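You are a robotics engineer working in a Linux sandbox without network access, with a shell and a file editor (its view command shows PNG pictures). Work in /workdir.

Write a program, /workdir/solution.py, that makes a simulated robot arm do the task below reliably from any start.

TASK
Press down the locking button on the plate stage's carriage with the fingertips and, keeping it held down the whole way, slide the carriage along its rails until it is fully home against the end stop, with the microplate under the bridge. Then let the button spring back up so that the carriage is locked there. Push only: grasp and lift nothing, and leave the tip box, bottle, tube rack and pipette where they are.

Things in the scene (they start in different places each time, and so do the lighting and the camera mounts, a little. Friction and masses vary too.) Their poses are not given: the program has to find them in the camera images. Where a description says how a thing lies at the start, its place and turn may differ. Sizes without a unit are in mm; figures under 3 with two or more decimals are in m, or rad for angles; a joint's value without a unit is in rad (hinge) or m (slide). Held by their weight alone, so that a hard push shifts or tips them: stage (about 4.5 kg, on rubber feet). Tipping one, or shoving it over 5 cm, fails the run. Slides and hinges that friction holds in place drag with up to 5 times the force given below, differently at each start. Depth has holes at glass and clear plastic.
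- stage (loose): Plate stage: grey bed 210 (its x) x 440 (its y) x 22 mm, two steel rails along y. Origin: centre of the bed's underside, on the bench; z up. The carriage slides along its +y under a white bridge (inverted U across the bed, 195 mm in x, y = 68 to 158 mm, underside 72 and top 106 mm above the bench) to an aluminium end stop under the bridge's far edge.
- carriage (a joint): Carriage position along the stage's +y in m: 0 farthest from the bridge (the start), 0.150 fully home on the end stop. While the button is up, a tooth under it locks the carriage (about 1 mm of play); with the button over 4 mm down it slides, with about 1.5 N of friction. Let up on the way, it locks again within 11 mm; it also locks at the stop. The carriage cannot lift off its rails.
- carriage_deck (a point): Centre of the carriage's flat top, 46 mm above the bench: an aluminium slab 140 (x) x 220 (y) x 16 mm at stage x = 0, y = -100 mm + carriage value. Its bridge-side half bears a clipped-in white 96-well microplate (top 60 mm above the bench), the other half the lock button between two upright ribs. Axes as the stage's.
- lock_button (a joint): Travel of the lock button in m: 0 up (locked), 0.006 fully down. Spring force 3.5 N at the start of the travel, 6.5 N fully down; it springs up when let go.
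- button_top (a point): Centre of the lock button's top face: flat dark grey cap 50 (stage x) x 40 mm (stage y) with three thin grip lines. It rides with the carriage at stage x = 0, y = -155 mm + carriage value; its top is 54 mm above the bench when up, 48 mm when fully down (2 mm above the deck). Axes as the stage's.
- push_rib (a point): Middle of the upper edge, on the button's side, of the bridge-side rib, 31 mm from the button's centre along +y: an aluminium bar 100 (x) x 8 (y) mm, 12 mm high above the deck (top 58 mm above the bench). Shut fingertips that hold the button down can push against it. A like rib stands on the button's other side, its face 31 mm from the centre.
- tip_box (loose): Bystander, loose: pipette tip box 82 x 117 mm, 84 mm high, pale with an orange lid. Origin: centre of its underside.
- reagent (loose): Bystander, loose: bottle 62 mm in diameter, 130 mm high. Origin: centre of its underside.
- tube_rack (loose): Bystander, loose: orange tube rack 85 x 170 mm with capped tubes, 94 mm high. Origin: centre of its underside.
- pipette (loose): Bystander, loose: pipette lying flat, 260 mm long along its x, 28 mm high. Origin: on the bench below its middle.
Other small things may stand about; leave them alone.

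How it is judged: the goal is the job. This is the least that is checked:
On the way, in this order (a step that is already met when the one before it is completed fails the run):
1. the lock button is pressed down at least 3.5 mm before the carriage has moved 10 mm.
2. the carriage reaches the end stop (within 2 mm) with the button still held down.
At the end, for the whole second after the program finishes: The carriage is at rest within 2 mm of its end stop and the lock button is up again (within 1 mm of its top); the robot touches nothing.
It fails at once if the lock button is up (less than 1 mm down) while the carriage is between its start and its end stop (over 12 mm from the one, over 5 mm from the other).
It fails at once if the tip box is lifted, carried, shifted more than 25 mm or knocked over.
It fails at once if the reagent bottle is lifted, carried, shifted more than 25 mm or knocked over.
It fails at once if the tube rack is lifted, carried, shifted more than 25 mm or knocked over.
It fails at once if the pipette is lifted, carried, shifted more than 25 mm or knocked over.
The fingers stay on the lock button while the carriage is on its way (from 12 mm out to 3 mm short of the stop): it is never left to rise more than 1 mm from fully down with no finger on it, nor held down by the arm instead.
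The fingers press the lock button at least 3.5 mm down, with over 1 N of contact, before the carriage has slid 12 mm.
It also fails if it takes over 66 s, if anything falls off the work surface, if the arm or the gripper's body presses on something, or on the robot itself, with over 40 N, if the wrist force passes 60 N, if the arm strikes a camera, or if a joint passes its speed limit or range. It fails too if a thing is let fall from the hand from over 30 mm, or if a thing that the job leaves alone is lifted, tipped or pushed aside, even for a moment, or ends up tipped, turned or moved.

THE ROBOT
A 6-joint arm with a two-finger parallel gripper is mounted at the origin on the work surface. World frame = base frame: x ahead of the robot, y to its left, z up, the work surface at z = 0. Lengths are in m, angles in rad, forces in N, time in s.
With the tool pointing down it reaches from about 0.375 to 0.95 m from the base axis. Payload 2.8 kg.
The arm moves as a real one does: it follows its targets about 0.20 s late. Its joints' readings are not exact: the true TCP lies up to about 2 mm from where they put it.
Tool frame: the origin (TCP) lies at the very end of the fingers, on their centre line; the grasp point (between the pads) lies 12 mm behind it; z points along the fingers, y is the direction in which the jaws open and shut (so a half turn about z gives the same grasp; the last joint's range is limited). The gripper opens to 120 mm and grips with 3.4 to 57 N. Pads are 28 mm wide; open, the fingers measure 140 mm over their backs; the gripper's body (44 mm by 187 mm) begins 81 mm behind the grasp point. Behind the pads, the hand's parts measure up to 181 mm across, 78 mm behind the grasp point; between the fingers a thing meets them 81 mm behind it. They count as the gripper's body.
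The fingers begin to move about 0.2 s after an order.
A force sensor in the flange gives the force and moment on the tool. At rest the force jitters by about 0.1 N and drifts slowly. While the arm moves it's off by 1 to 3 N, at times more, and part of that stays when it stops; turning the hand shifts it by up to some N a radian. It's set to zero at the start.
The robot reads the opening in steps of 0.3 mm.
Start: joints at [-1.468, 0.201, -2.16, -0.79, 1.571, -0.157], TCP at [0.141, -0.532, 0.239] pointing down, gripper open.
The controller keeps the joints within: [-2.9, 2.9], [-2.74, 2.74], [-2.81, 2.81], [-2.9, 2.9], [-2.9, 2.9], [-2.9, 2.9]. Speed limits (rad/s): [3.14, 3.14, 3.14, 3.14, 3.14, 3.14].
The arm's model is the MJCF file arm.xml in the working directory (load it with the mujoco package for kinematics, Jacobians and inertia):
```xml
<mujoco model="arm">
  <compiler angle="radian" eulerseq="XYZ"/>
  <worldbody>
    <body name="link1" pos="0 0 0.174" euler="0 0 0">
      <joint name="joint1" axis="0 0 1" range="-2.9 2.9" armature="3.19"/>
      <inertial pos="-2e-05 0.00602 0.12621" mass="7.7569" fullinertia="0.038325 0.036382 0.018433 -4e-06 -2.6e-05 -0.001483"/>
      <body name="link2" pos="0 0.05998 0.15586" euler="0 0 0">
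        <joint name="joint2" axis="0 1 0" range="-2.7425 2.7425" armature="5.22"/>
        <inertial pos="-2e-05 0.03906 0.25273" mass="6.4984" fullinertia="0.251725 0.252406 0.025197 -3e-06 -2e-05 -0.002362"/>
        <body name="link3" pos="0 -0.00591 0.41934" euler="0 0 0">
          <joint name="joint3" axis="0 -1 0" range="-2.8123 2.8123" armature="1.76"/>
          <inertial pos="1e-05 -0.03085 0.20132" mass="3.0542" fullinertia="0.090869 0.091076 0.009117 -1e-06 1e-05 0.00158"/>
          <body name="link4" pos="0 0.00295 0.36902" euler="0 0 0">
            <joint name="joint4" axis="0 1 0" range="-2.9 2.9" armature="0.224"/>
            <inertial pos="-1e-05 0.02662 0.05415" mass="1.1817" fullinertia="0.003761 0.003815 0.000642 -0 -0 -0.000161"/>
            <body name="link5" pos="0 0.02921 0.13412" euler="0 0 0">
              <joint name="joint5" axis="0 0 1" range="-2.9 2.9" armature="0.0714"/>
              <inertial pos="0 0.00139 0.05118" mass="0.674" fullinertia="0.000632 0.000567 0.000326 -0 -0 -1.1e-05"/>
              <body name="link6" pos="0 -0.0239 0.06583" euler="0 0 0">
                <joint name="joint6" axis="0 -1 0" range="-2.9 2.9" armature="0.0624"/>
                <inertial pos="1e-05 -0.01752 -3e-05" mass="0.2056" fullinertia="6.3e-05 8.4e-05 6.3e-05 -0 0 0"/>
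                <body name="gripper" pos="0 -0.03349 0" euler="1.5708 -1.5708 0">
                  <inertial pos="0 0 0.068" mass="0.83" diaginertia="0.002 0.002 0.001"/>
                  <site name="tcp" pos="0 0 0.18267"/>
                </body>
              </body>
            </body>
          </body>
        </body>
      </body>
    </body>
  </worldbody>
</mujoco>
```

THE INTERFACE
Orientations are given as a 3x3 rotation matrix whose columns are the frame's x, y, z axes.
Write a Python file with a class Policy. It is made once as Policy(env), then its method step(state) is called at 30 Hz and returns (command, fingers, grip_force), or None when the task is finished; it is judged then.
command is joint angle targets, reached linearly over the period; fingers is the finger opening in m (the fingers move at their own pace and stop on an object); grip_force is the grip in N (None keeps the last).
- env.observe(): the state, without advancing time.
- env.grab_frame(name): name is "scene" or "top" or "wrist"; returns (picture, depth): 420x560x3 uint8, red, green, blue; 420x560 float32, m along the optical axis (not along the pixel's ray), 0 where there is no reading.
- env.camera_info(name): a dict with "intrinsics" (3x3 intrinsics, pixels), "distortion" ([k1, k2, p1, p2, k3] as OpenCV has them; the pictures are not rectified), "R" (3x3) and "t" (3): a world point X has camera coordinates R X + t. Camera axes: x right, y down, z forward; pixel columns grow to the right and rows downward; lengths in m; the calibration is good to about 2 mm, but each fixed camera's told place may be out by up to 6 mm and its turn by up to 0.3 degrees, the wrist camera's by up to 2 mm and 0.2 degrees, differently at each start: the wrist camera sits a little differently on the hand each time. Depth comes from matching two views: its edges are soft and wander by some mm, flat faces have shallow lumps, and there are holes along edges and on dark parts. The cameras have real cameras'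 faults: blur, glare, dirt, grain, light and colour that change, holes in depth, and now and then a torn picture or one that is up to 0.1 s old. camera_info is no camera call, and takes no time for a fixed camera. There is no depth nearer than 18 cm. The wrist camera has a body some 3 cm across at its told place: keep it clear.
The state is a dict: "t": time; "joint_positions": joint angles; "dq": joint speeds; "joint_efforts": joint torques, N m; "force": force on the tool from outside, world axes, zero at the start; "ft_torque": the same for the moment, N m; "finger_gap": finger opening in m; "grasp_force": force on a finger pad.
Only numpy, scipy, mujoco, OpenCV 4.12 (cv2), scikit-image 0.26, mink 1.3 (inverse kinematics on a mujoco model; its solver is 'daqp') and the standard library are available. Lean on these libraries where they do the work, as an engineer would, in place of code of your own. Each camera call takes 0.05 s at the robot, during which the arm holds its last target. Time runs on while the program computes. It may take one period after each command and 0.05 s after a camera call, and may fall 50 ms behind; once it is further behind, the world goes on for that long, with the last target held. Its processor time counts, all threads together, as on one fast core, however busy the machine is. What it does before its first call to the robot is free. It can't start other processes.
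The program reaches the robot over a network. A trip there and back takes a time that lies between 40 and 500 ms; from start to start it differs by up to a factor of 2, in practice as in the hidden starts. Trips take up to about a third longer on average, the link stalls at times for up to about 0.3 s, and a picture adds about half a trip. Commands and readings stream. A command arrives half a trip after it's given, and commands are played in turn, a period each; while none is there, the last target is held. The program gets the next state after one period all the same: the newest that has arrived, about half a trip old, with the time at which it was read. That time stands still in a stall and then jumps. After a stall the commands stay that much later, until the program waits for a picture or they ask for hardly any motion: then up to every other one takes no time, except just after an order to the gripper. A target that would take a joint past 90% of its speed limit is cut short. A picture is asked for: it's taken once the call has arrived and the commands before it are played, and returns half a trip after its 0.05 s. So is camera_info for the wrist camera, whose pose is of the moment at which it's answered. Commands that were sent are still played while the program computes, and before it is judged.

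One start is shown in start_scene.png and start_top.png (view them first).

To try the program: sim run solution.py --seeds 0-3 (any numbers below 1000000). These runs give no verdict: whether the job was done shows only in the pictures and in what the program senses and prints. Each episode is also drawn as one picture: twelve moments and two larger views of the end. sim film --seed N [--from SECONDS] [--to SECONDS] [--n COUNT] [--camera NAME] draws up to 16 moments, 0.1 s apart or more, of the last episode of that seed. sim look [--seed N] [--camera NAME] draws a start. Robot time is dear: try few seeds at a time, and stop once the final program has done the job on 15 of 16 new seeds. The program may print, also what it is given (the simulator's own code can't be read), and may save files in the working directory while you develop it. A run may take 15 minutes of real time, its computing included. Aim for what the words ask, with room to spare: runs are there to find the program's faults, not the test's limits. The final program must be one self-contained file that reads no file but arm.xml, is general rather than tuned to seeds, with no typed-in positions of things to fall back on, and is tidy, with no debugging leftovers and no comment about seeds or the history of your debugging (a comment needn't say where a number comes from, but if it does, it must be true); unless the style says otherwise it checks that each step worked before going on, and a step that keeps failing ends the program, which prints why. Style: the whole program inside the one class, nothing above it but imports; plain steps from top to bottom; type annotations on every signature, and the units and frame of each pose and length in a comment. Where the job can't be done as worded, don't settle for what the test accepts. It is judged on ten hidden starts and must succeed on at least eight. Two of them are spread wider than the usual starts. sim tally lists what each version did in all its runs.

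View /workdir/start_scene.png

View /workdir/start_top.png

```bash
cd /workdir; ls -la; cat arm.xml | head -50; sim --help; nproc; python -V
```

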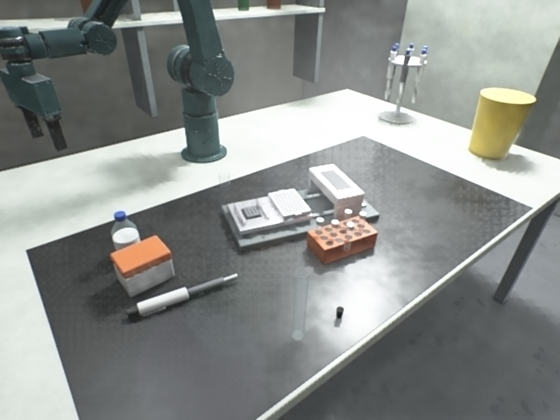

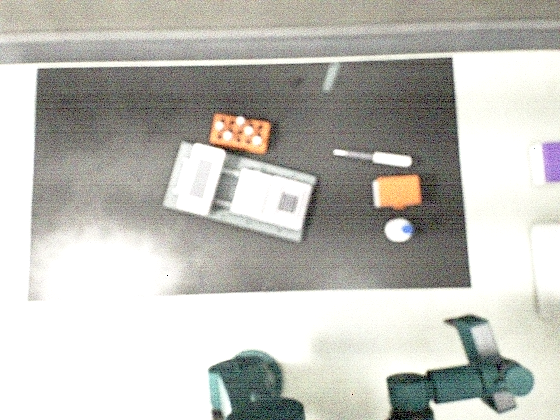

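```text
total 668
drwxr-xr-x  3 agent agent   4096 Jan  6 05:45 .
drwxr-xr-x 23 root  root    4096 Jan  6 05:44 ..
-rw-r--r--  1 agent agent   2091 Jan  1  1970 arm.xml
drwxr-xr-x  2 agent agent   4096 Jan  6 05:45 pics
-rw-r--r--  1 agent agent 253541 Jan  1  1970 start_scene.png
-rw-r--r--  1 agent agent 410222 Jan  1  1970 start_top.png
<mujoco model="arm">
  <compiler angle="radian" eulerseq="XYZ"/>
  <worldbody>
    <body name="link1" pos="0 0 0.174" euler="0 0 0">
      <joint name="joint1" axis="0 0 1" range="-2.9 2.9" armature="3.19"/>
      <inertial pos="-2e-05 0.00602 0.12621" mass="7.7569" fullinertia="0.038325 0.036382 0.018433 -4e-06 -2.6e-05 -0.001483"/>
      <body name="link2" pos="0 0.05998 0.15586" euler="0 0 0">
        <joint name="joint2" axis="0 1 0" range="-2.7425 2.7425" armature="5.22"/>
        <inertial pos="-2e-05 0.03906 0.25273" mass="6.4984" fullinertia="0.251725 0.252406 0.025197 -3e-06 -2e-05 -0.002362"/>
        <body name="link3" pos="0 -0.00591 0.41934" euler="0 0 0">
          <joint name="joint3" axis="0 -1 0" range="-2.8123 2.8123" armature="1.76"/>
          <inertial pos="1e-05 -0.03085 0.20132" mass="3.0542" fullinertia="0.090869 0.091076 0.009117 -1e-06 1e-05 0.00158"/>
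          <body name="link4" pos="0 0.00295 0.36902" euler="0 0 0">
            <joint name="joint4" axis="0 1 0" range="-2.9 2.9" armature="0.224"/>
            <inertial pos="-1e-05 0.02662 0.05415" mass="1.1817" fullinertia="0.003761 0.003815 0.000642 -0 -0 -0.000161"/>
            <body name="link5" pos="0 0.02921 0.13412" euler="0 0 0">
              <joint name="joint5" axis="0 0 1" range="-2.9 2.9" armature="0.0714"/>
              <inertial pos="0 0.00139 0.05118" mass="0.674" fullinertia="0.000632 0.000567 0.000326 -0 -0 -1.1e-05"/>
              <body name="link6" pos="0 -0.0239 0.06583" euler="0 0 0">
                <joint name="joint6" axis="0 -1 0" range="-2.9 2.9" armature="0.0624"/>
                <inertial pos="1e-05 -0.01752 -3e-05" mass="0.2056" fullinertia="6.3e-05 8.4e-05 6.3e-05 -0 0 0"/>
                <body name="gripper" pos="0 -0.03349 0" euler="1.5708 -1.5708 0">
                  <inertial pos="0 0 0.068" mass="0.83" diaginertia="0.002 0.002 0.001"/>
                  <site name="tcp" pos="0 0 0.18267"/>
                </body>
              </body>
            </body>
          </body>
        </body>
      </body>
    </body>
  </worldbody>
</mujoco>usage: sim [-h] {run,look,film,tally} ...

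positional arguments:
  {run,look,film,tally}

options:
  -h, --help            show this help message and exit
4
Python 3.13.15
```

```bash
cd /workdir; sim run -h; sim look -h; sim film -h; for s in 1 2 3 4 5 6; do sim look --seed $s; done; ls pics
```

```text
usage: sim run [-h] [--seeds SEEDS] [--film] program

positional arguments:
  program

options:
  -h, --help     show this help message and exit
  --seeds SEEDS
  --film
usage: sim look [-h] [--seed SEED] [--camera CAMERA]

options:
  -h, --help       show this help message and exit
  --seed SEED
  --camera CAMERA
usage: sim film [-h] [--seed SEED] [--from START] [--to STOP] [--n N]
                [--camera CAMERA]

options:
  -h, --help       show this help message and exit
  --seed SEED
  --from START
  --to STOP
  --n N
  --camera CAMERA
picture: /workdir/pics/look_1.png
picture: /workdir/pics/look_2.png
picture: /workdir/pics/look_3.png
picture: /workdir/pics/look_4.png
picture: /workdir/pics/look_5.png
picture: /workdir/pics/look_6.png
look_1.png
look_2.png
look_3.png
look_4.png
look_5.png
look_6.png
```

```bash
cd /workdir; python -c "
import cv2,numpy as np
ims=[cv2.imread(f'pics/look_{s}.png') for s in range(1,7)]
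print(ims[0].shape)
cv2.imwrite('pics/m.png',np.vstack([np.hstack(ims[i:i+2]) for i in (0,2,4)]))"
```

View /workdir/pics/m.png

```text
(420, 560, 3)
```

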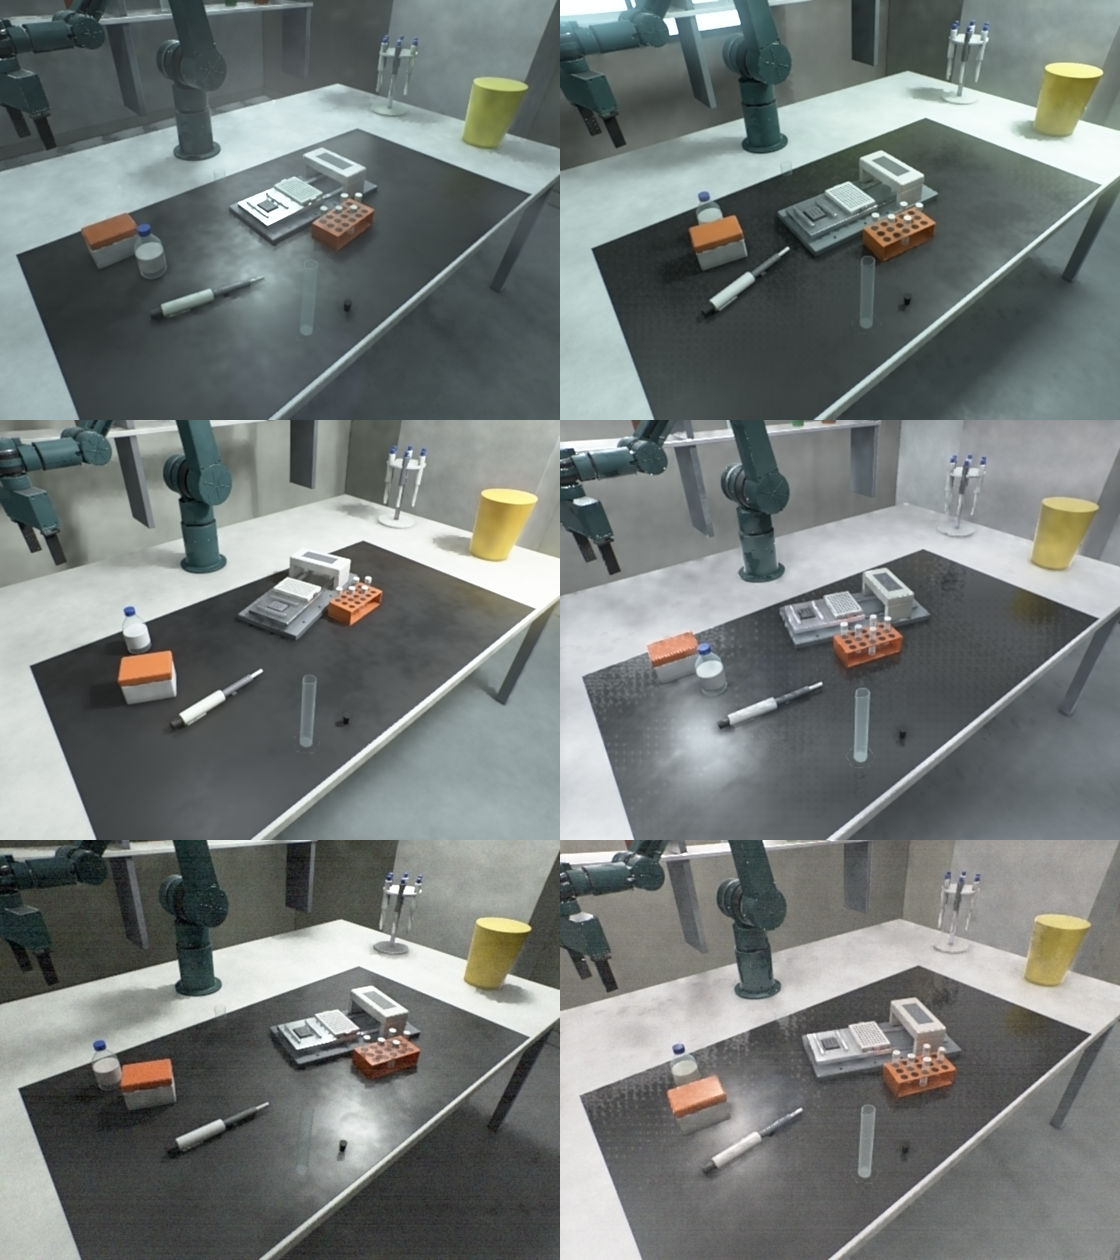

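```bash
cd /workdir; mkdir -p data; cat > probe0.py <<'E'
import numpy as np, pickle, time, mujoco
class Policy:
    def __init__(s, env):
        s.env=env
        st=env.observe(); d={'st':st}
        for n in ('top','scene','wrist'):
            d[n]=(env.grab_frame(n),env.camera_info(n)); print(n,env.observe()['t'],d[n][1])
        print(st)
        pickle.dump(d,open(f'/workdir/data/p0_{time.time():.0f}.pkl','wb'))
    def step(s,st): return None
E
sim run probe0.py --seeds 1; ls data
```

```text
seed 1: ran (2.81 s)
  peaks (forces smoothed over 0.04 s; joint_speed as a share of its limit): {'wrist_N': 1.14, 'joint_speed': 0.01}
  printed:
    top 0.3 {'intrinsics': array([[430.5   ,   0.    , 279.5875],
           [  0.    , 430.5   , 182.8125],
           [  0.    ,   0.    ,   1.    ]]), 'distortion': array([ 0.16, -0.22,  0.  ,  0.  ,  0.  ]), 'R': array([[-2.03306363e-02, -9.99788815e-01, -2.99837507e-03],
           [-9.89565351e-01,  2.05504366e-02, -1.42611693e-01],
           [ 1.42643194e-01,  6.77016125e-05, -9.89774174e-01]]), 't': array([-0.07085193,  0.60364041,  1.2924206 ])}
    scene 0.6833 {'intrinsics': array([[372.505,   0.   , 279.5  ],
           [  0.   , 372.505, 209.5  ],
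           [  0.   ,   0.   ,   1.   ]]), 'distortion': array([-0.05,  0.06,  0.  ,  0.  ,  0.  ]), 'R': array([[ 0.64647159,  0.76290935,  0.00661898],
           [ 0.43132252, -0.35830899, -0.8279949 ],
           [-0.62931341,  0.53813009, -0.56069657]]), 't': array([-0.32503649, -0.23757221,  1.47195935])}
    wrist 1.3917 {'intrinsics': array([[426.46333333,   0.        , 285.35666667],
           [  0.        , 426.46333333, 199.44333333],
           [  0.        ,   0.        ,   1.        ]]), 'distortion': array([0., 0., 0., 0., 0.]), 'R': array([[-0.96642694, -0.25693105, -0.00232662],
           [-0.24495068,  0.91855419,  0.3102537 ],
           [-0.07757668,  0.30040744, -0.95065095]]), 't': array([0.02460999, 0.47900514, 0.56928238])}
    {'t': 0.0, 'joint_positions': array([-1.46840919,  0.20570778, -2.16718093, -0.78548278,  1.57081217,
           -0.15739929]), 'dq': array([-0.00150739,  0.01436703, -0.02138059,  0.01641041,  0.00027085,
            0.0005663 ]), 'joint_efforts': array([ 1.14154339e-02, -2.30362776e+01,  1.51726960e+01, -3.80039787e+00,
            6.63991952e-03,  9.70650066e-03]), 'force': array([0., 0., 0.]), 'ft_torque': array([0.00897594, 0.00598362, 0.00338223]), 'grasp_force': 0.0, 'finger_gap': 0.119941}
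1 run
p0_1799214366.pkl
```

```bash
cd /workdir; cat > v0.py <<'E'
import pickle,glob,numpy as np,cv2,mujoco
np.set_printoptions(precision=4,suppress=True)
d=pickle.load(open(sorted(glob.glob('data/p0*'))[0],'rb'))
m=mujoco.MjModel.from_xml_path('arm.xml');D=mujoco.MjData(m);D.qpos[:]=d['st']['joint_positions'];mujoco.mj_forward(m,D)
p=D.site_xpos[0];R=D.site_xmat[0].reshape(3,3);print(p,R)
c=d['wrist'][1];C=-c['R'].T@c['t'];print('cam in tool',R.T@(C-p),R.T@c['R'].T)
rows=[]
for n in('top','scene','wrist'):
    (im,dep),c=d[n];print(n,-c['R'].T@c['t'])
    v,u=np.mgrid[:420,:560];xy=cv2.undistortPoints(np.c_[u.ravel(),v.ravel()].astype(float)[:,None],c['intrinsics'],c['distortion'])[:,0]
    P=(np.c_[xy,np.ones(len(xy))]*dep.reshape(-1,1)-c['t'])@c['R']
    h=cv2.applyColorMap(np.clip((P[:,2].reshape(420,560)+.02)/.15*255,0,255).astype(np.uint8),cv2.COLORMAP_TURBO);h[dep==0]=0
    rows.append(np.hstack([im[...,::-1],h]))
cv2.imwrite('pics/m.png',np.vstack(rows))
E
python v0.py
```

View /workdir/pics/m.png

```text
[ 0.1408 -0.5265  0.2318] [[ 0.2569 -0.9664 -0.0017]
 [-0.9663 -0.2568  0.0165]
 [-0.0164 -0.0026 -0.9999]]
cam in tool [ 0.0843 -0.0233 -0.1622] [[ 0.0001 -0.9556 -0.2946]
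 [ 1.     -0.      0.0003]
 [-0.0003 -0.2946  0.9556]]
top [ 0.4115 -0.0833  1.3651]
scene [ 1.2389 -0.6293  0.6308]
wrist [ 0.1853 -0.6047  0.3926]
```

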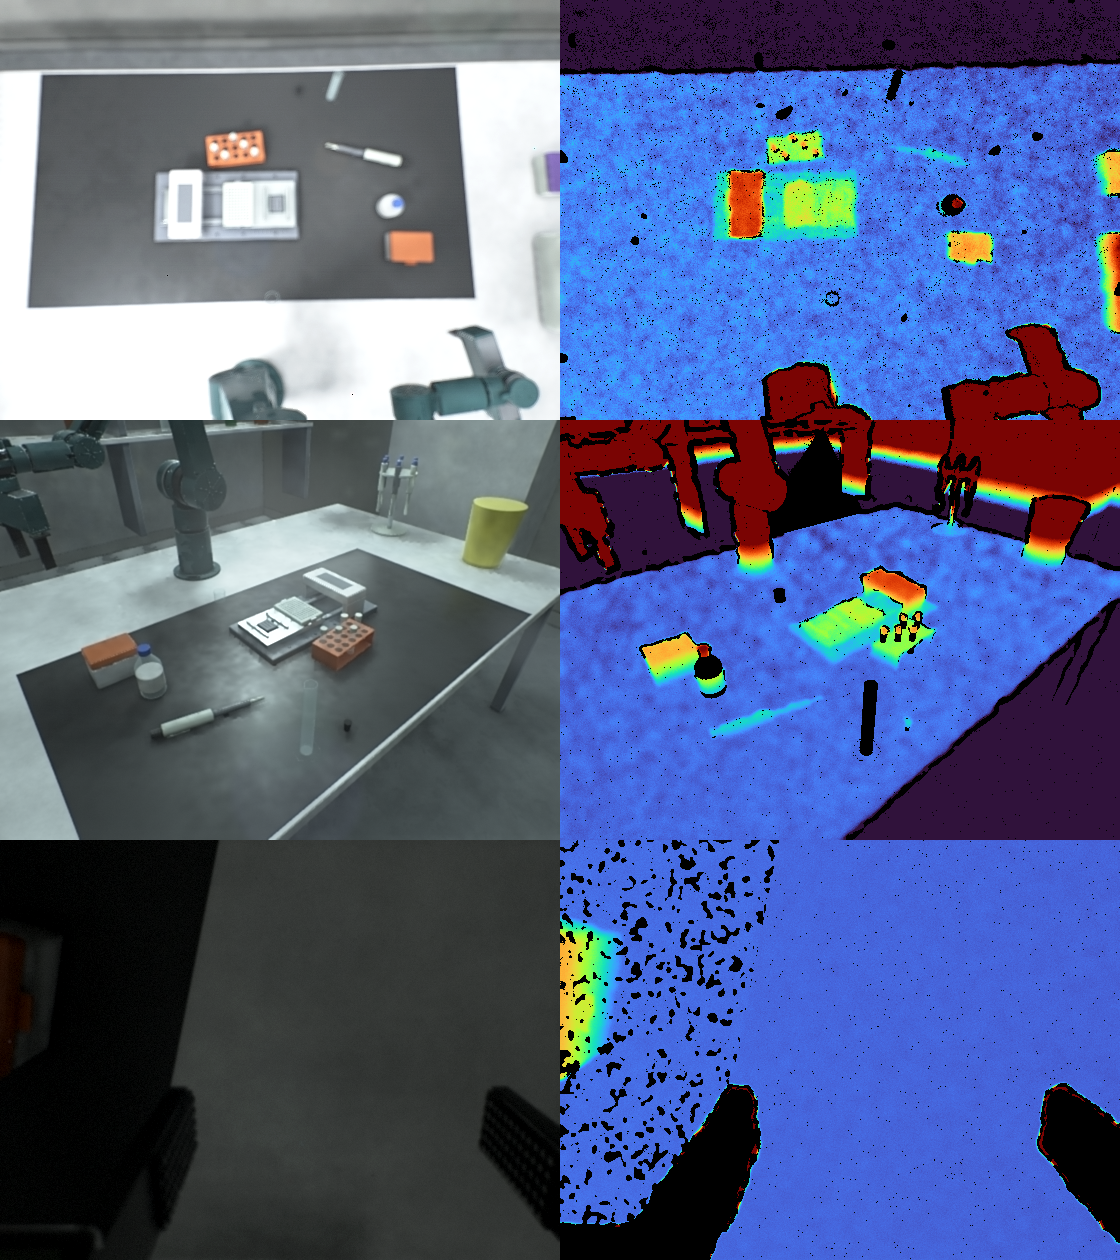

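```bash
cd /workdir; cat > base.py <<'E'
import numpy as np, cv2, mujoco, mink, pickle, time
from scipy.spatial.transform import Rotation
class Base:
    BLOCKS=[(0.210,-0.220,0.220,0.022),(0.140,-0.210,0.010,0.046),(0.085,-0.09,0.0,0.060),(0.195,0.068,0.158,0.106)]
    def cloud(s,dep,c,st=1):
        v,u=np.nonzero(dep[::st,::st]>0);v*=st;u*=st
        xy=cv2.undistortPoints(np.c_[u,v].astype(float)[:,None],c['intrinsics'],c['distortion'])[:,0]
        return (np.c_[xy,np.ones(len(xy))]*dep[v,u][:,None]-c['t'])@c['R']
    def height(s,x,y):
        h=np.zeros_like(x)
        for w,a,b,z in s.BLOCKS: h=np.where((abs(x)<w/2)&(y>a)&(y<b),z,h)
        return h
    def coarse(s,P):
        cell=.006;lo=np.array([0.0,-.8]);n=np.array([200,266])
        ij=np.floor((P[:,:2]-lo)/cell).astype(int);ok=((ij>=0)&(ij<n)).all(1)&(P[:,2]>-.05)
        k=ij[ok,0]*n[1]+ij[ok,1];cnt=np.bincount(k,minlength=n.prod());H=np.bincount(k,np.minimum(P[ok,2],.15),n.prod())/np.maximum(cnt,1)
        H=H.reshape(n).astype(np.float32);W=(cnt>0).reshape(n)
        from scipy import ndimage
        H=H[tuple(ndimage.distance_transform_edt(~W,return_distances=False,return_indices=True))]
        r=42;gx,gy=np.mgrid[-r:r+1,-r:r+1]*cell;best=[]
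        for yaw in np.radians(np.arange(-180,180,4)):
            c,sn=np.cos(yaw),np.sin(yaw);x=c*gx+sn*gy;y=-sn*gx+c*gy
            M=((abs(x)<.12)&(abs(y)<.235)).astype(np.float32)
            E=cv2.matchTemplate(H,s.height(x,y).astype(np.float32),cv2.TM_SQDIFF,mask=M)/M.sum()
            i=np.unravel_index(E.argmin(),E.shape);best.append((np.sqrt(E[i]),*(lo+(np.array(i)+r+.5)*cell),yaw))
        return np.array(sorted(best))
E
cat > v1.py <<'E'
from base import *
import glob
np.set_printoptions(precision=4,suppress=True)
d=pickle.load(open(sorted(glob.glob('data/p0*'))[0],'rb'));b=Base()
for n in('top','scene'):
    (im,dep),c=d[n];t=time.time();r=b.coarse(b.cloud(dep,c));print(time.time()-t,r[:12])
E
python v1.py
```

```text
0.5451998710632324 [[ 0.0135  0.543   0.085   0.    ]
 [ 0.0149  0.537   0.085  -0.0698]
 [ 0.016   0.549   0.085   0.0698]
 [ 0.018   0.531   0.085  -0.1396]
 [ 0.0193  0.555   0.085   0.1396]
 [ 0.0215  0.525   0.091  -0.2094]
 [ 0.0234  0.561   0.091   0.2094]
 [ 0.0245  0.519   0.091  -0.2793]
 [ 0.0264  0.567   0.091   0.2793]
 [ 0.0271  0.513   0.097  -0.3491]
 [ 0.0276  0.543   0.313  -3.1416]
 [ 0.0281  0.549   0.313   3.0718]]
0.5182101726531982 [[ 0.029   0.543   0.091  -0.0698]
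 [ 0.0291  0.537   0.091  -0.1396]
 [ 0.0292  0.543   0.097   0.    ]
 [ 0.0295  0.537   0.091  -0.2094]
 [ 0.03    0.597   0.019  -1.2566]
 [ 0.03    0.537   0.097  -0.2793]
 [ 0.0301  0.597   0.013  -1.1868]
 [ 0.0302  0.603   0.007  -1.117 ]
 [ 0.0303  0.537   0.103   0.0698]
 [ 0.0303  0.507   0.127   0.1396]
 [ 0.0304  0.597   0.025  -1.3265]
 [ 0.0304  0.603   0.001  -1.0472]]
```

```bash
cd /workdir; cat > mot.py <<'E'
class Policy(Base):
    def __init__(s,env):
        s.env=env;s.m=mujoco.MjModel.from_xml_path('arm.xml');s.d=mujoco.MjData(s.m);s.cfg=mink.Configuration(s.m)
        s.task=mink.FrameTask('tcp','site',1.0,0.5)
        s.st=env.observe();s.q=s.st['joint_positions'].copy();s.gap=.12;s.log=[];s.rec={};s.g=s.run();s.tag=''
    def fk(s,q):
        s.d.qpos[:]=q;mujoco.mj_kinematics(s.m,s.d);return s.d.site_xpos[0].copy(),s.d.site_xmat[0].reshape(3,3).copy()
    def ik(s,p,R,n=3):
        s.cfg.update(s.q);s.task.set_target(mink.SE3.from_rotation_and_translation(mink.SO3.from_matrix(R),p))
        for _ in range(n): s.cfg.integrate_inplace(mink.solve_ik(s.cfg,[s.task],1.0,'daqp',damping=1e-6 if n<5 else 1e-3),1.0)
        return s.cfg.q.copy()
    def step(s,st):
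        s.st=st
        try: next(s.g)
        except StopIteration:
            s.rec['log']=s.log;pickle.dump(s.rec,open(f'/workdir/data/p1_{time.time():.0f}.pkl','wb'));return None
        s.log.append((s.tag,st,s.q.copy()))
        return s.q,s.gap,40.
    def movej(s,q1,T):
        q0=s.q.copy();n=int(T*30)
        for i in range(1,n+1):
            u=i/n;s.q=q0+(q1-q0)*(10*u**3-15*u**4+6*u**5);yield
    def movel(s,p1,R,T,lin=False):
        p0=s.fk(s.q)[0];n=int(T*30)
        for i in range(1,n+1):
            u=i/n;s.q=s.ik(p0+(p1-p0)*(u if lin else 10*u**3-15*u**4+6*u**5),R);yield
    def wait(s,T):
        for _ in range(int(T*30)): yield
    def snap(s,k,n='wrist'):
        s.rec[k]=(s.env.grab_frame(n),s.env.camera_info(n),s.env.observe());return s.rec[k]
    def run(s):
        (im,dep),c,_=s.snap('top','top');e,x,y,yaw=s.coarse(s.cloud(dep,c))[0];print(e,x,y,yaw);s.rec['coarse']=(x,y,yaw)
        S=Rotation.from_euler('z',yaw).as_matrix();o=np.array([x,y,0]);R=np.c_[S[:,1],S[:,0],-S[:,2]]
        W=lambda *p:o+S@np.array(p)
        q=s.q.copy();s.q=q.copy();s.q[0]=np.arctan2(y,x);s.q[5]=-1.5;q1=s.ik(W(-.023,0.0,.30),R,60);s.q=q;print(q1)
        yield from s.movej(q1,3);yield from s.wait(1);s.snap('a');s.snap('a2')
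        yield from s.movel(W(0,-.12,.16),R,1.5);yield from s.wait(1);s.snap('b');s.snap('b2')
        s.gap=0
        yield from s.movel(W(0,-.155,.07),R,1.5);yield from s.wait(1.5);s.snap('c');s.snap('sc','scene')
        yield from s.wait(.5);f0=s.st['force'].copy();p=W(0,-.155,.07);s.tag='press'
        while s.st['force'][2]-f0[2]<10 and p[2]>.040:
            p[2]-=(.006 if p[2]>.06 else .002)/30;s.q=s.ik(p,R);yield
        yield from s.wait(2);s.tag='up'
        yield from s.movel(W(0,-.155,.062),R,4,True);yield from s.wait(1)
E
cat base.py mot.py > probe1.py; sim run probe1.py --seeds 1
```

```text
seed 1: ran (31.85 s, 0.33 s of it while the program computed)
  peaks (forces smoothed over 0.04 s; joint_speed as a share of its limit): {'wrist_N': 24.82, 'joint_speed': 0.29}
  printed:
    0.01347348652780056 0.543 0.08499999999999996 0.0
    [-0.00236585  0.03724484 -2.1351466  -0.60159879  1.57079634 -1.57316585]
seed 1 drawn, picture: /workdir/pics/film_2_1.png
1 run
```

```bash
cd /workdir; cat > v2.py <<'E'
from base import *
import glob,sys
np.set_printoptions(precision=4,suppress=True,linewidth=200)
d=pickle.load(open(sorted(glob.glob('data/p1*'))[-1],'rb'));b=Base()
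rows=[]
for k in 'abc':
    (im,dep),c,st=d[k]
    P=b.cloud(dep,c);h=np.zeros(dep.shape);h[dep>0]=P[:,2]
    h=cv2.applyColorMap(np.clip((h-(0 if k=='a' else .035))/(.12 if k=='a' else .03)*255,0,255).astype(np.uint8),cv2.COLORMAP_TURBO);h[dep==0]=0
    rows.append(np.hstack([im[...,::-1],h]))
cv2.imwrite('pics/m.png',np.vstack(rows))
m=mujoco.MjModel.from_xml_path('arm.xml');D=mujoco.MjData(m)
def fk(q): D.qpos[:]=q;mujoco.mj_kinematics(m,D);return D.site_xpos[0].copy()*1000
for i,(tag,st,q) in enumerate(d['log']):
    if i%8==0: print(i,tag,round(st['t'],2),fk(q).round(1),(fk(st['joint_positions'])-fk(q)).round(2),st['force'].round(1),round(st['finger_gap'],4))
E
python v2.py
```

View /workdir/pics/m.png

View /workdir/pics/film_2_1.png

```text
0  0.0 [ 140.8 -526.5  231.8] [-0.01 -0.   -0.  ] [0. 0. 0.] 0.1199
8  0.87 [ 147.4 -524.6  232.3] [-6.55 -2.2  -0.23] [-0.1 -0.   0.6] 0.1199
16  1.08 [ 178.7 -514.2  235.2] [-37.84 -12.53  -3.1 ] [-0.2  0.2  0.8] 0.1199
24  1.43 [ 241.  -486.9  241.1] [-89.88 -36.69  -9.23] [0.8 0.7 0.2] 0.1199
32  1.69 [ 325.9 -432.4  249.8] [-139.09  -77.83  -16.05] [0.1 0.1 0.9] 0.1199
40  1.96 [ 413.5 -345.7  260.5] [-162.08 -132.99  -21.85] [0.7 0.9 0.3] 0.1199
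48  2.2 [ 482.1 -234.2  271.8] [-154.6  -192.21  -26.52] [ 2.8  2.5 -1.1] 0.1199
56  2.45 [ 519.6 -118.   282.4] [-111.19 -228.55  -26.94] [1.7 2.  0.6] 0.1199
64  2.73 [529.7 -19.5 290.9] [ -49.48 -210.67  -23.58] [0.4 4.7 1.4] 0.1199
72  3.02 [526.   46.8 296.7] [  -7.53 -152.62  -18.  ] [0.4 6.1 0.9] 0.1199
80  3.24 [521.2  78.5 299.4] [   4.93 -107.66  -14.12] [-1.5  7.8 -1.3] 0.1199
88  3.57 [520.  85. 300.] [  2.15 -34.65  -7.8 ] [-3.5  6.2 -0.4] 0.1199
96  3.83 [520.  85. 300.] [ 0.1  -7.1  -2.39] [-2.8  6.5 -0.6] 0.1199
104  4.1 [520.  85. 300.] [-0.19 -0.75 -0.53] [-3.7  6.8 -0.7] 0.1199
112  4.33 [520.  85. 300.] [-0.07 -0.23 -0.17] [-3.7  6.4 -0.1] 0.1199
120  4.62 [520.  85. 300.] [-0.02 -0.03 -0.02] [-3.7  6.1 -0.2] 0.1199
128  6.26 [521.3  78.  291.9] [-1.33  6.95  8.11] [-4.1  6.4 -0.3] 0.1199
136  6.53 [526.4  51.4 260.8] [-6.44 33.58 39.17] [-3.2  5.6  0. ] 0.1199
144  6.78 [533.9  12.6 215.5] [-9.94 65.9  79.86] [-3.5  7.5  1.1] 0.1199
152  7.04 [540.2 -20.4 177.1] [-11.96  70.96  83.69] [-2.6  7.   0.4] 0.1199
160  7.33 [542.9 -34.3 160.9] [-6.67 44.76 52.82] [-3.7  5.5  0.9] 0.1199
168  7.58 [543. -35. 160.] [-1.61 16.88 20.05] [-3.3  6.1  0.4] 0.1199
176  7.85 [543. -35. 160.] [0.07 2.46 2.84] [-3.6  6.8  0.5] 0.1199
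184  8.08 [543. -35. 160.] [0.34 0.38 0.74] [-2.8  6.   1.5] 0.1199
192  8.39 [543. -35. 160.] [0.11 0.07 0.18] [-3.   6.   1.4] 0.1199
200  10.07 [543.  -35.7 158.3] [0.   0.68 1.73] [-3.3  6.2  1.5] 0.1199
208  10.32 [543.  -41.2 144. ] [ 0.    6.24 16.03] [-3.4  6.4  1.6] 0.1199
216  10.62 [543.  -51.8 116.9] [ 0.13 15.35 39.63] [-2.2  6.6  0.4] 0.0609
224  10.88 [543.  -62.7  88.9] [ 0.24 19.85 51.27] [-2.4  5.9  0.6] 0.0017
232  11.14 [543.  -69.   72.6] [-0.04 16.24 41.46] [-3.2  6.1  0.3] 0.0006
240  11.41 [543. -70.  70.] [-0.27  7.34 18.33] [-2.9  6.2 -0.1] 0.0006
248  11.68 [543. -70.  70.] [-1.75  1.78  2.22] [-3.6  5.3 -0.1] 0.0006
256  11.96 [543. -70.  70.] [-1.82  0.7  -0.57] [-3.4  5.7  0.8] 0.0006
264  12.21 [543. -70.  70.] [-0.32  0.15 -0.04] [-3.2  6.1  0.9] 0.0006
272  12.43 [543. -70.  70.] [-0.1   0.05 -0.01] [-3.4  5.8  1.3] 0.0006
280  12.7 [543. -70.  70.] [-0.01  0.01  0.  ] [-3.5  6.1  1.7] 0.0006
288  14.09 [543. -70.  70.] [ 0.02 -0.    0.01] [-3.7  6.   1.8] 0.0006
296  14.38 [543. -70.  70.] [ 0.02 -0.    0.01] [-3.7  5.9  1.4] 0.0006
304 press 14.66 [543. -70.  69.] [0.02 0.   1.01] [-3.6  6.2  1.2] 0.0006
312 press 14.93 [543.  -70.   67.4] [0.02 0.   2.61] [-3.5  5.8  1.6] 0.0006
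320 press 15.12 [543.  -70.   65.8] [-0.07  0.03  3.18] [-3.9  5.4  1.3] 0.0006
328 press 15.45 [543.  -70.   64.2] [-0.21  0.07  2.77] [-3.1  5.6  0.6] 0.0006
336 press 15.72 [543.  -70.   62.6] [ 0.21 -0.05  3.05] [-3.3  6.1  0.2] 0.0006
344 press 16.0 [543. -70.  61.] [ 0.05 -0.    3.09] [-4.1  5.8  0.5] 0.0006
352 press 16.22 [543.  -70.   59.8] [-0.1   0.03  2.94] [-3.8  5.6  1.2] 0.0006
360 press 16.48 [543.  -70.   59.3] [-0.29  0.09  1.83] [-3.8  6.   0.7] 0.0006
368 press 16.78 [543.  -70.   58.7] [ 0.17 -0.04  1.09] [-4.   5.9  1.1] 0.0006
376 press 17.05 [543.  -70.   58.2] [ 0.14 -0.03  1.13] [-3.7  6.1  1.5] 0.0006
384 press 17.3 [543.  -70.   57.7] [ 0.03 -0.    1.  ] [-4.1  6.8  1.1] 0.0006
392 press 17.57 [543.  -70.   57.1] [-0.05  0.02  0.95] [-3.7  6.5  0.9] 0.0006
400 press 17.87 [543.  -70.   56.6] [-0.11  0.04  0.9 ] [-3.   7.1  1.2] 0.0006
408 press 18.05 [543.  -70.   56.1] [-0.18  0.06  1.02] [-3.5  6.9  1.1] 0.0006
416 press 18.38 [543.  -70.   55.5] [ 0.34 -0.12  1.19] [-3.5  6.   1.8] 0.0006
424 press 18.64 [543. -70.  55.] [ 0.23 -0.07  1.1 ] [-3.3  6.   1.3] 0.0006
432 press 18.93 [543.  -70.   54.5] [ 0.16 -0.04  1.07] [-3.   5.7  1. ] 0.0006
440 press 19.2 [543.  -70.   53.9] [ 0.08 -0.02  1.07] [-3.2  5.4  1.2] 0.0006
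448 press 19.46 [543.  -70.   53.4] [0.   0.   1.05] [-2.4  5.3  0.8] 0.0006
456 press 19.65 [543.  -70.   52.9] [-0.06  0.02  1.17] [-2.8  5.5  0.8] 0.0006
464 press 19.99 [543.  -70.   52.3] [-0.14  0.05  1.  ] [-3.6  5.3  1.3] 0.0006
472 press 20.23 [543.  -70.   51.8] [-0.11  0.06  1.26] [-5.1  6.1  4.3] 0.0006
480 press 20.49 [543.  -70.   51.3] [-0.09  0.06  1.07] [-5.5  6.3  4. ] 0.0006
488 press 20.78 [543.  -70.   50.7] [-0.06  0.05  1.05] [-5.9  5.4  5.1] 0.0006
496 press 21.01 [543.  -70.   50.2] [-0.07  0.06  1.15] [-5.8  6.1  4.9] 0.0006
504 press 21.32 [543.  -70.   49.7] [-0.02  0.05  0.99] [-6.2  6.6  5.3] 0.0006
512 press 21.58 [543.  -70.   49.1] [0.01 0.04 1.04] [-6.1  6.9  5.7] 0.0006
520 press 21.86 [543.  -70.   48.6] [0.01 0.04 1.08] [-6.6  7.5  6.5] 0.0006
528 press 22.11 [543.  -70.   48.1] [0.   0.05 1.15] [-6.5  7.2  6. ] 0.0006
536 press 22.39 [543.  -70.   47.5] [-0.    0.05  1.17] [-6.1  7.   6.7] 0.0006
544 press 22.66 [543. -70.  47.] [0.02 0.04 1.12] [-7.4  7.5  7.2] 0.0006
552 press 22.89 [543.  -70.   46.5] [0.03 0.04 1.19] [-6.9  8.2  7.2] 0.0006
560 press 23.18 [543.  -70.   45.9] [0.04 0.04 1.28] [-8.9  8.2  9.5] 0.0006
568 press 23.46 [543.  -70.   45.8] [0.12 0.04 1.33] [-12.1   9.5  15.1] 0.0006
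576 press 23.73 [543.  -70.   45.8] [0.2  0.03 1.25] [-15.4  10.4  20.1] 0.0006
584 press 23.98 [543.  -70.   45.8] [0.22 0.03 1.23] [-15.8  10.2  21.2] 0.0006
592 press 24.26 [543.  -70.   45.8] [0.22 0.03 1.23] [-16.1  10.6  21.3] 0.0006
600 press 24.5 [543.  -70.   45.8] [0.22 0.03 1.23] [-16.1  10.8  21.3] 0.0006
608 press 24.78 [543.  -70.   45.8] [0.22 0.03 1.23] [-16.1  11.   21.2] 0.0006
616 press 25.06 [543.  -70.   45.8] [0.22 0.03 1.23] [-16.2  10.9  21.1] 0.0006
624 up 25.31 [543.  -70.   46.1] [0.22 0.03 0.96] [-15.7  10.4  21.4] 0.0006
632 up 25.59 [543.  -70.   47.1] [ 0.22  0.03 -0.12] [-16.3  10.8  21.5] 0.0006
640 up 25.8 [543.  -70.   48.2] [ 0.22  0.03 -1.2 ] [-16.   10.7  21.5] 0.0006
648 up 26.05 [543.  -70.   49.3] [ 0.22  0.03 -2.28] [-15.7  10.7  21.5] 0.0006
656 up 26.39 [543.  -70.   50.4] [ 0.22  0.03 -3.36] [-16.1  10.6  21.5] 0.0006
664 up 26.64 [543.  -70.   51.5] [ 0.15  0.03 -4.32] [-12.4   9.3  14. ] 0.0006
672 up 26.8 [543.  -70.   52.6] [ 0.43 -0.06 -5.12] [-7.3  7.2  7.7] 0.0006
680 up 27.2 [543.  -70.   53.6] [ 0.44 -0.06 -4.88] [-7.2  7.1  6. ] 0.0006
688 up 27.44 [543.  -70.   54.7] [ 0.71 -0.13 -5.02] [-7.   7.9  5.3] 0.0006
696 up 27.72 [543.  -70.   55.8] [ 0.76 -0.15 -5.05] [-6.6  7.6  4.8] 0.0006
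704 up 27.95 [543.  -70.   56.9] [ 0.93 -0.2  -3.78] [-6.   7.5  3. ] 0.0006
712 up 28.25 [543.  -70.   57.9] [ 1.64 -0.46 -1.95] [-2.7  6.  -0.1] 0.0006
720 up 28.5 [543. -70.  59.] [ 1.03 -0.27 -2.06] [-2.6  6.   0.6] 0.0006
728 up 28.77 [543.  -70.   60.1] [ 0.23 -0.05 -2.42] [-2.5  6.1 -0. ] 0.0006
736 up 29.04 [543.  -70.   61.2] [ 0.05 -0.01 -2.47] [-2.5  6.8  0. ] 0.0006
744 up 29.29 [543. -70.  62.] [ 0.01  0.   -2.29] [-3.2  6.6  0.1] 0.0006
752 up 29.58 [543. -70.  62.] [-0.    0.   -1.11] [-2.8  6.1  0.5] 0.0006
760 up 29.86 [543. -70.  62.] [ 0.03 -0.01 -0.12] [-2.9  6.2  0.5] 0.0006
768 up 30.12 [543. -70.  62.] [-0.01  0.01 -0.03] [-3.   6.1  0.5] 0.0006
```

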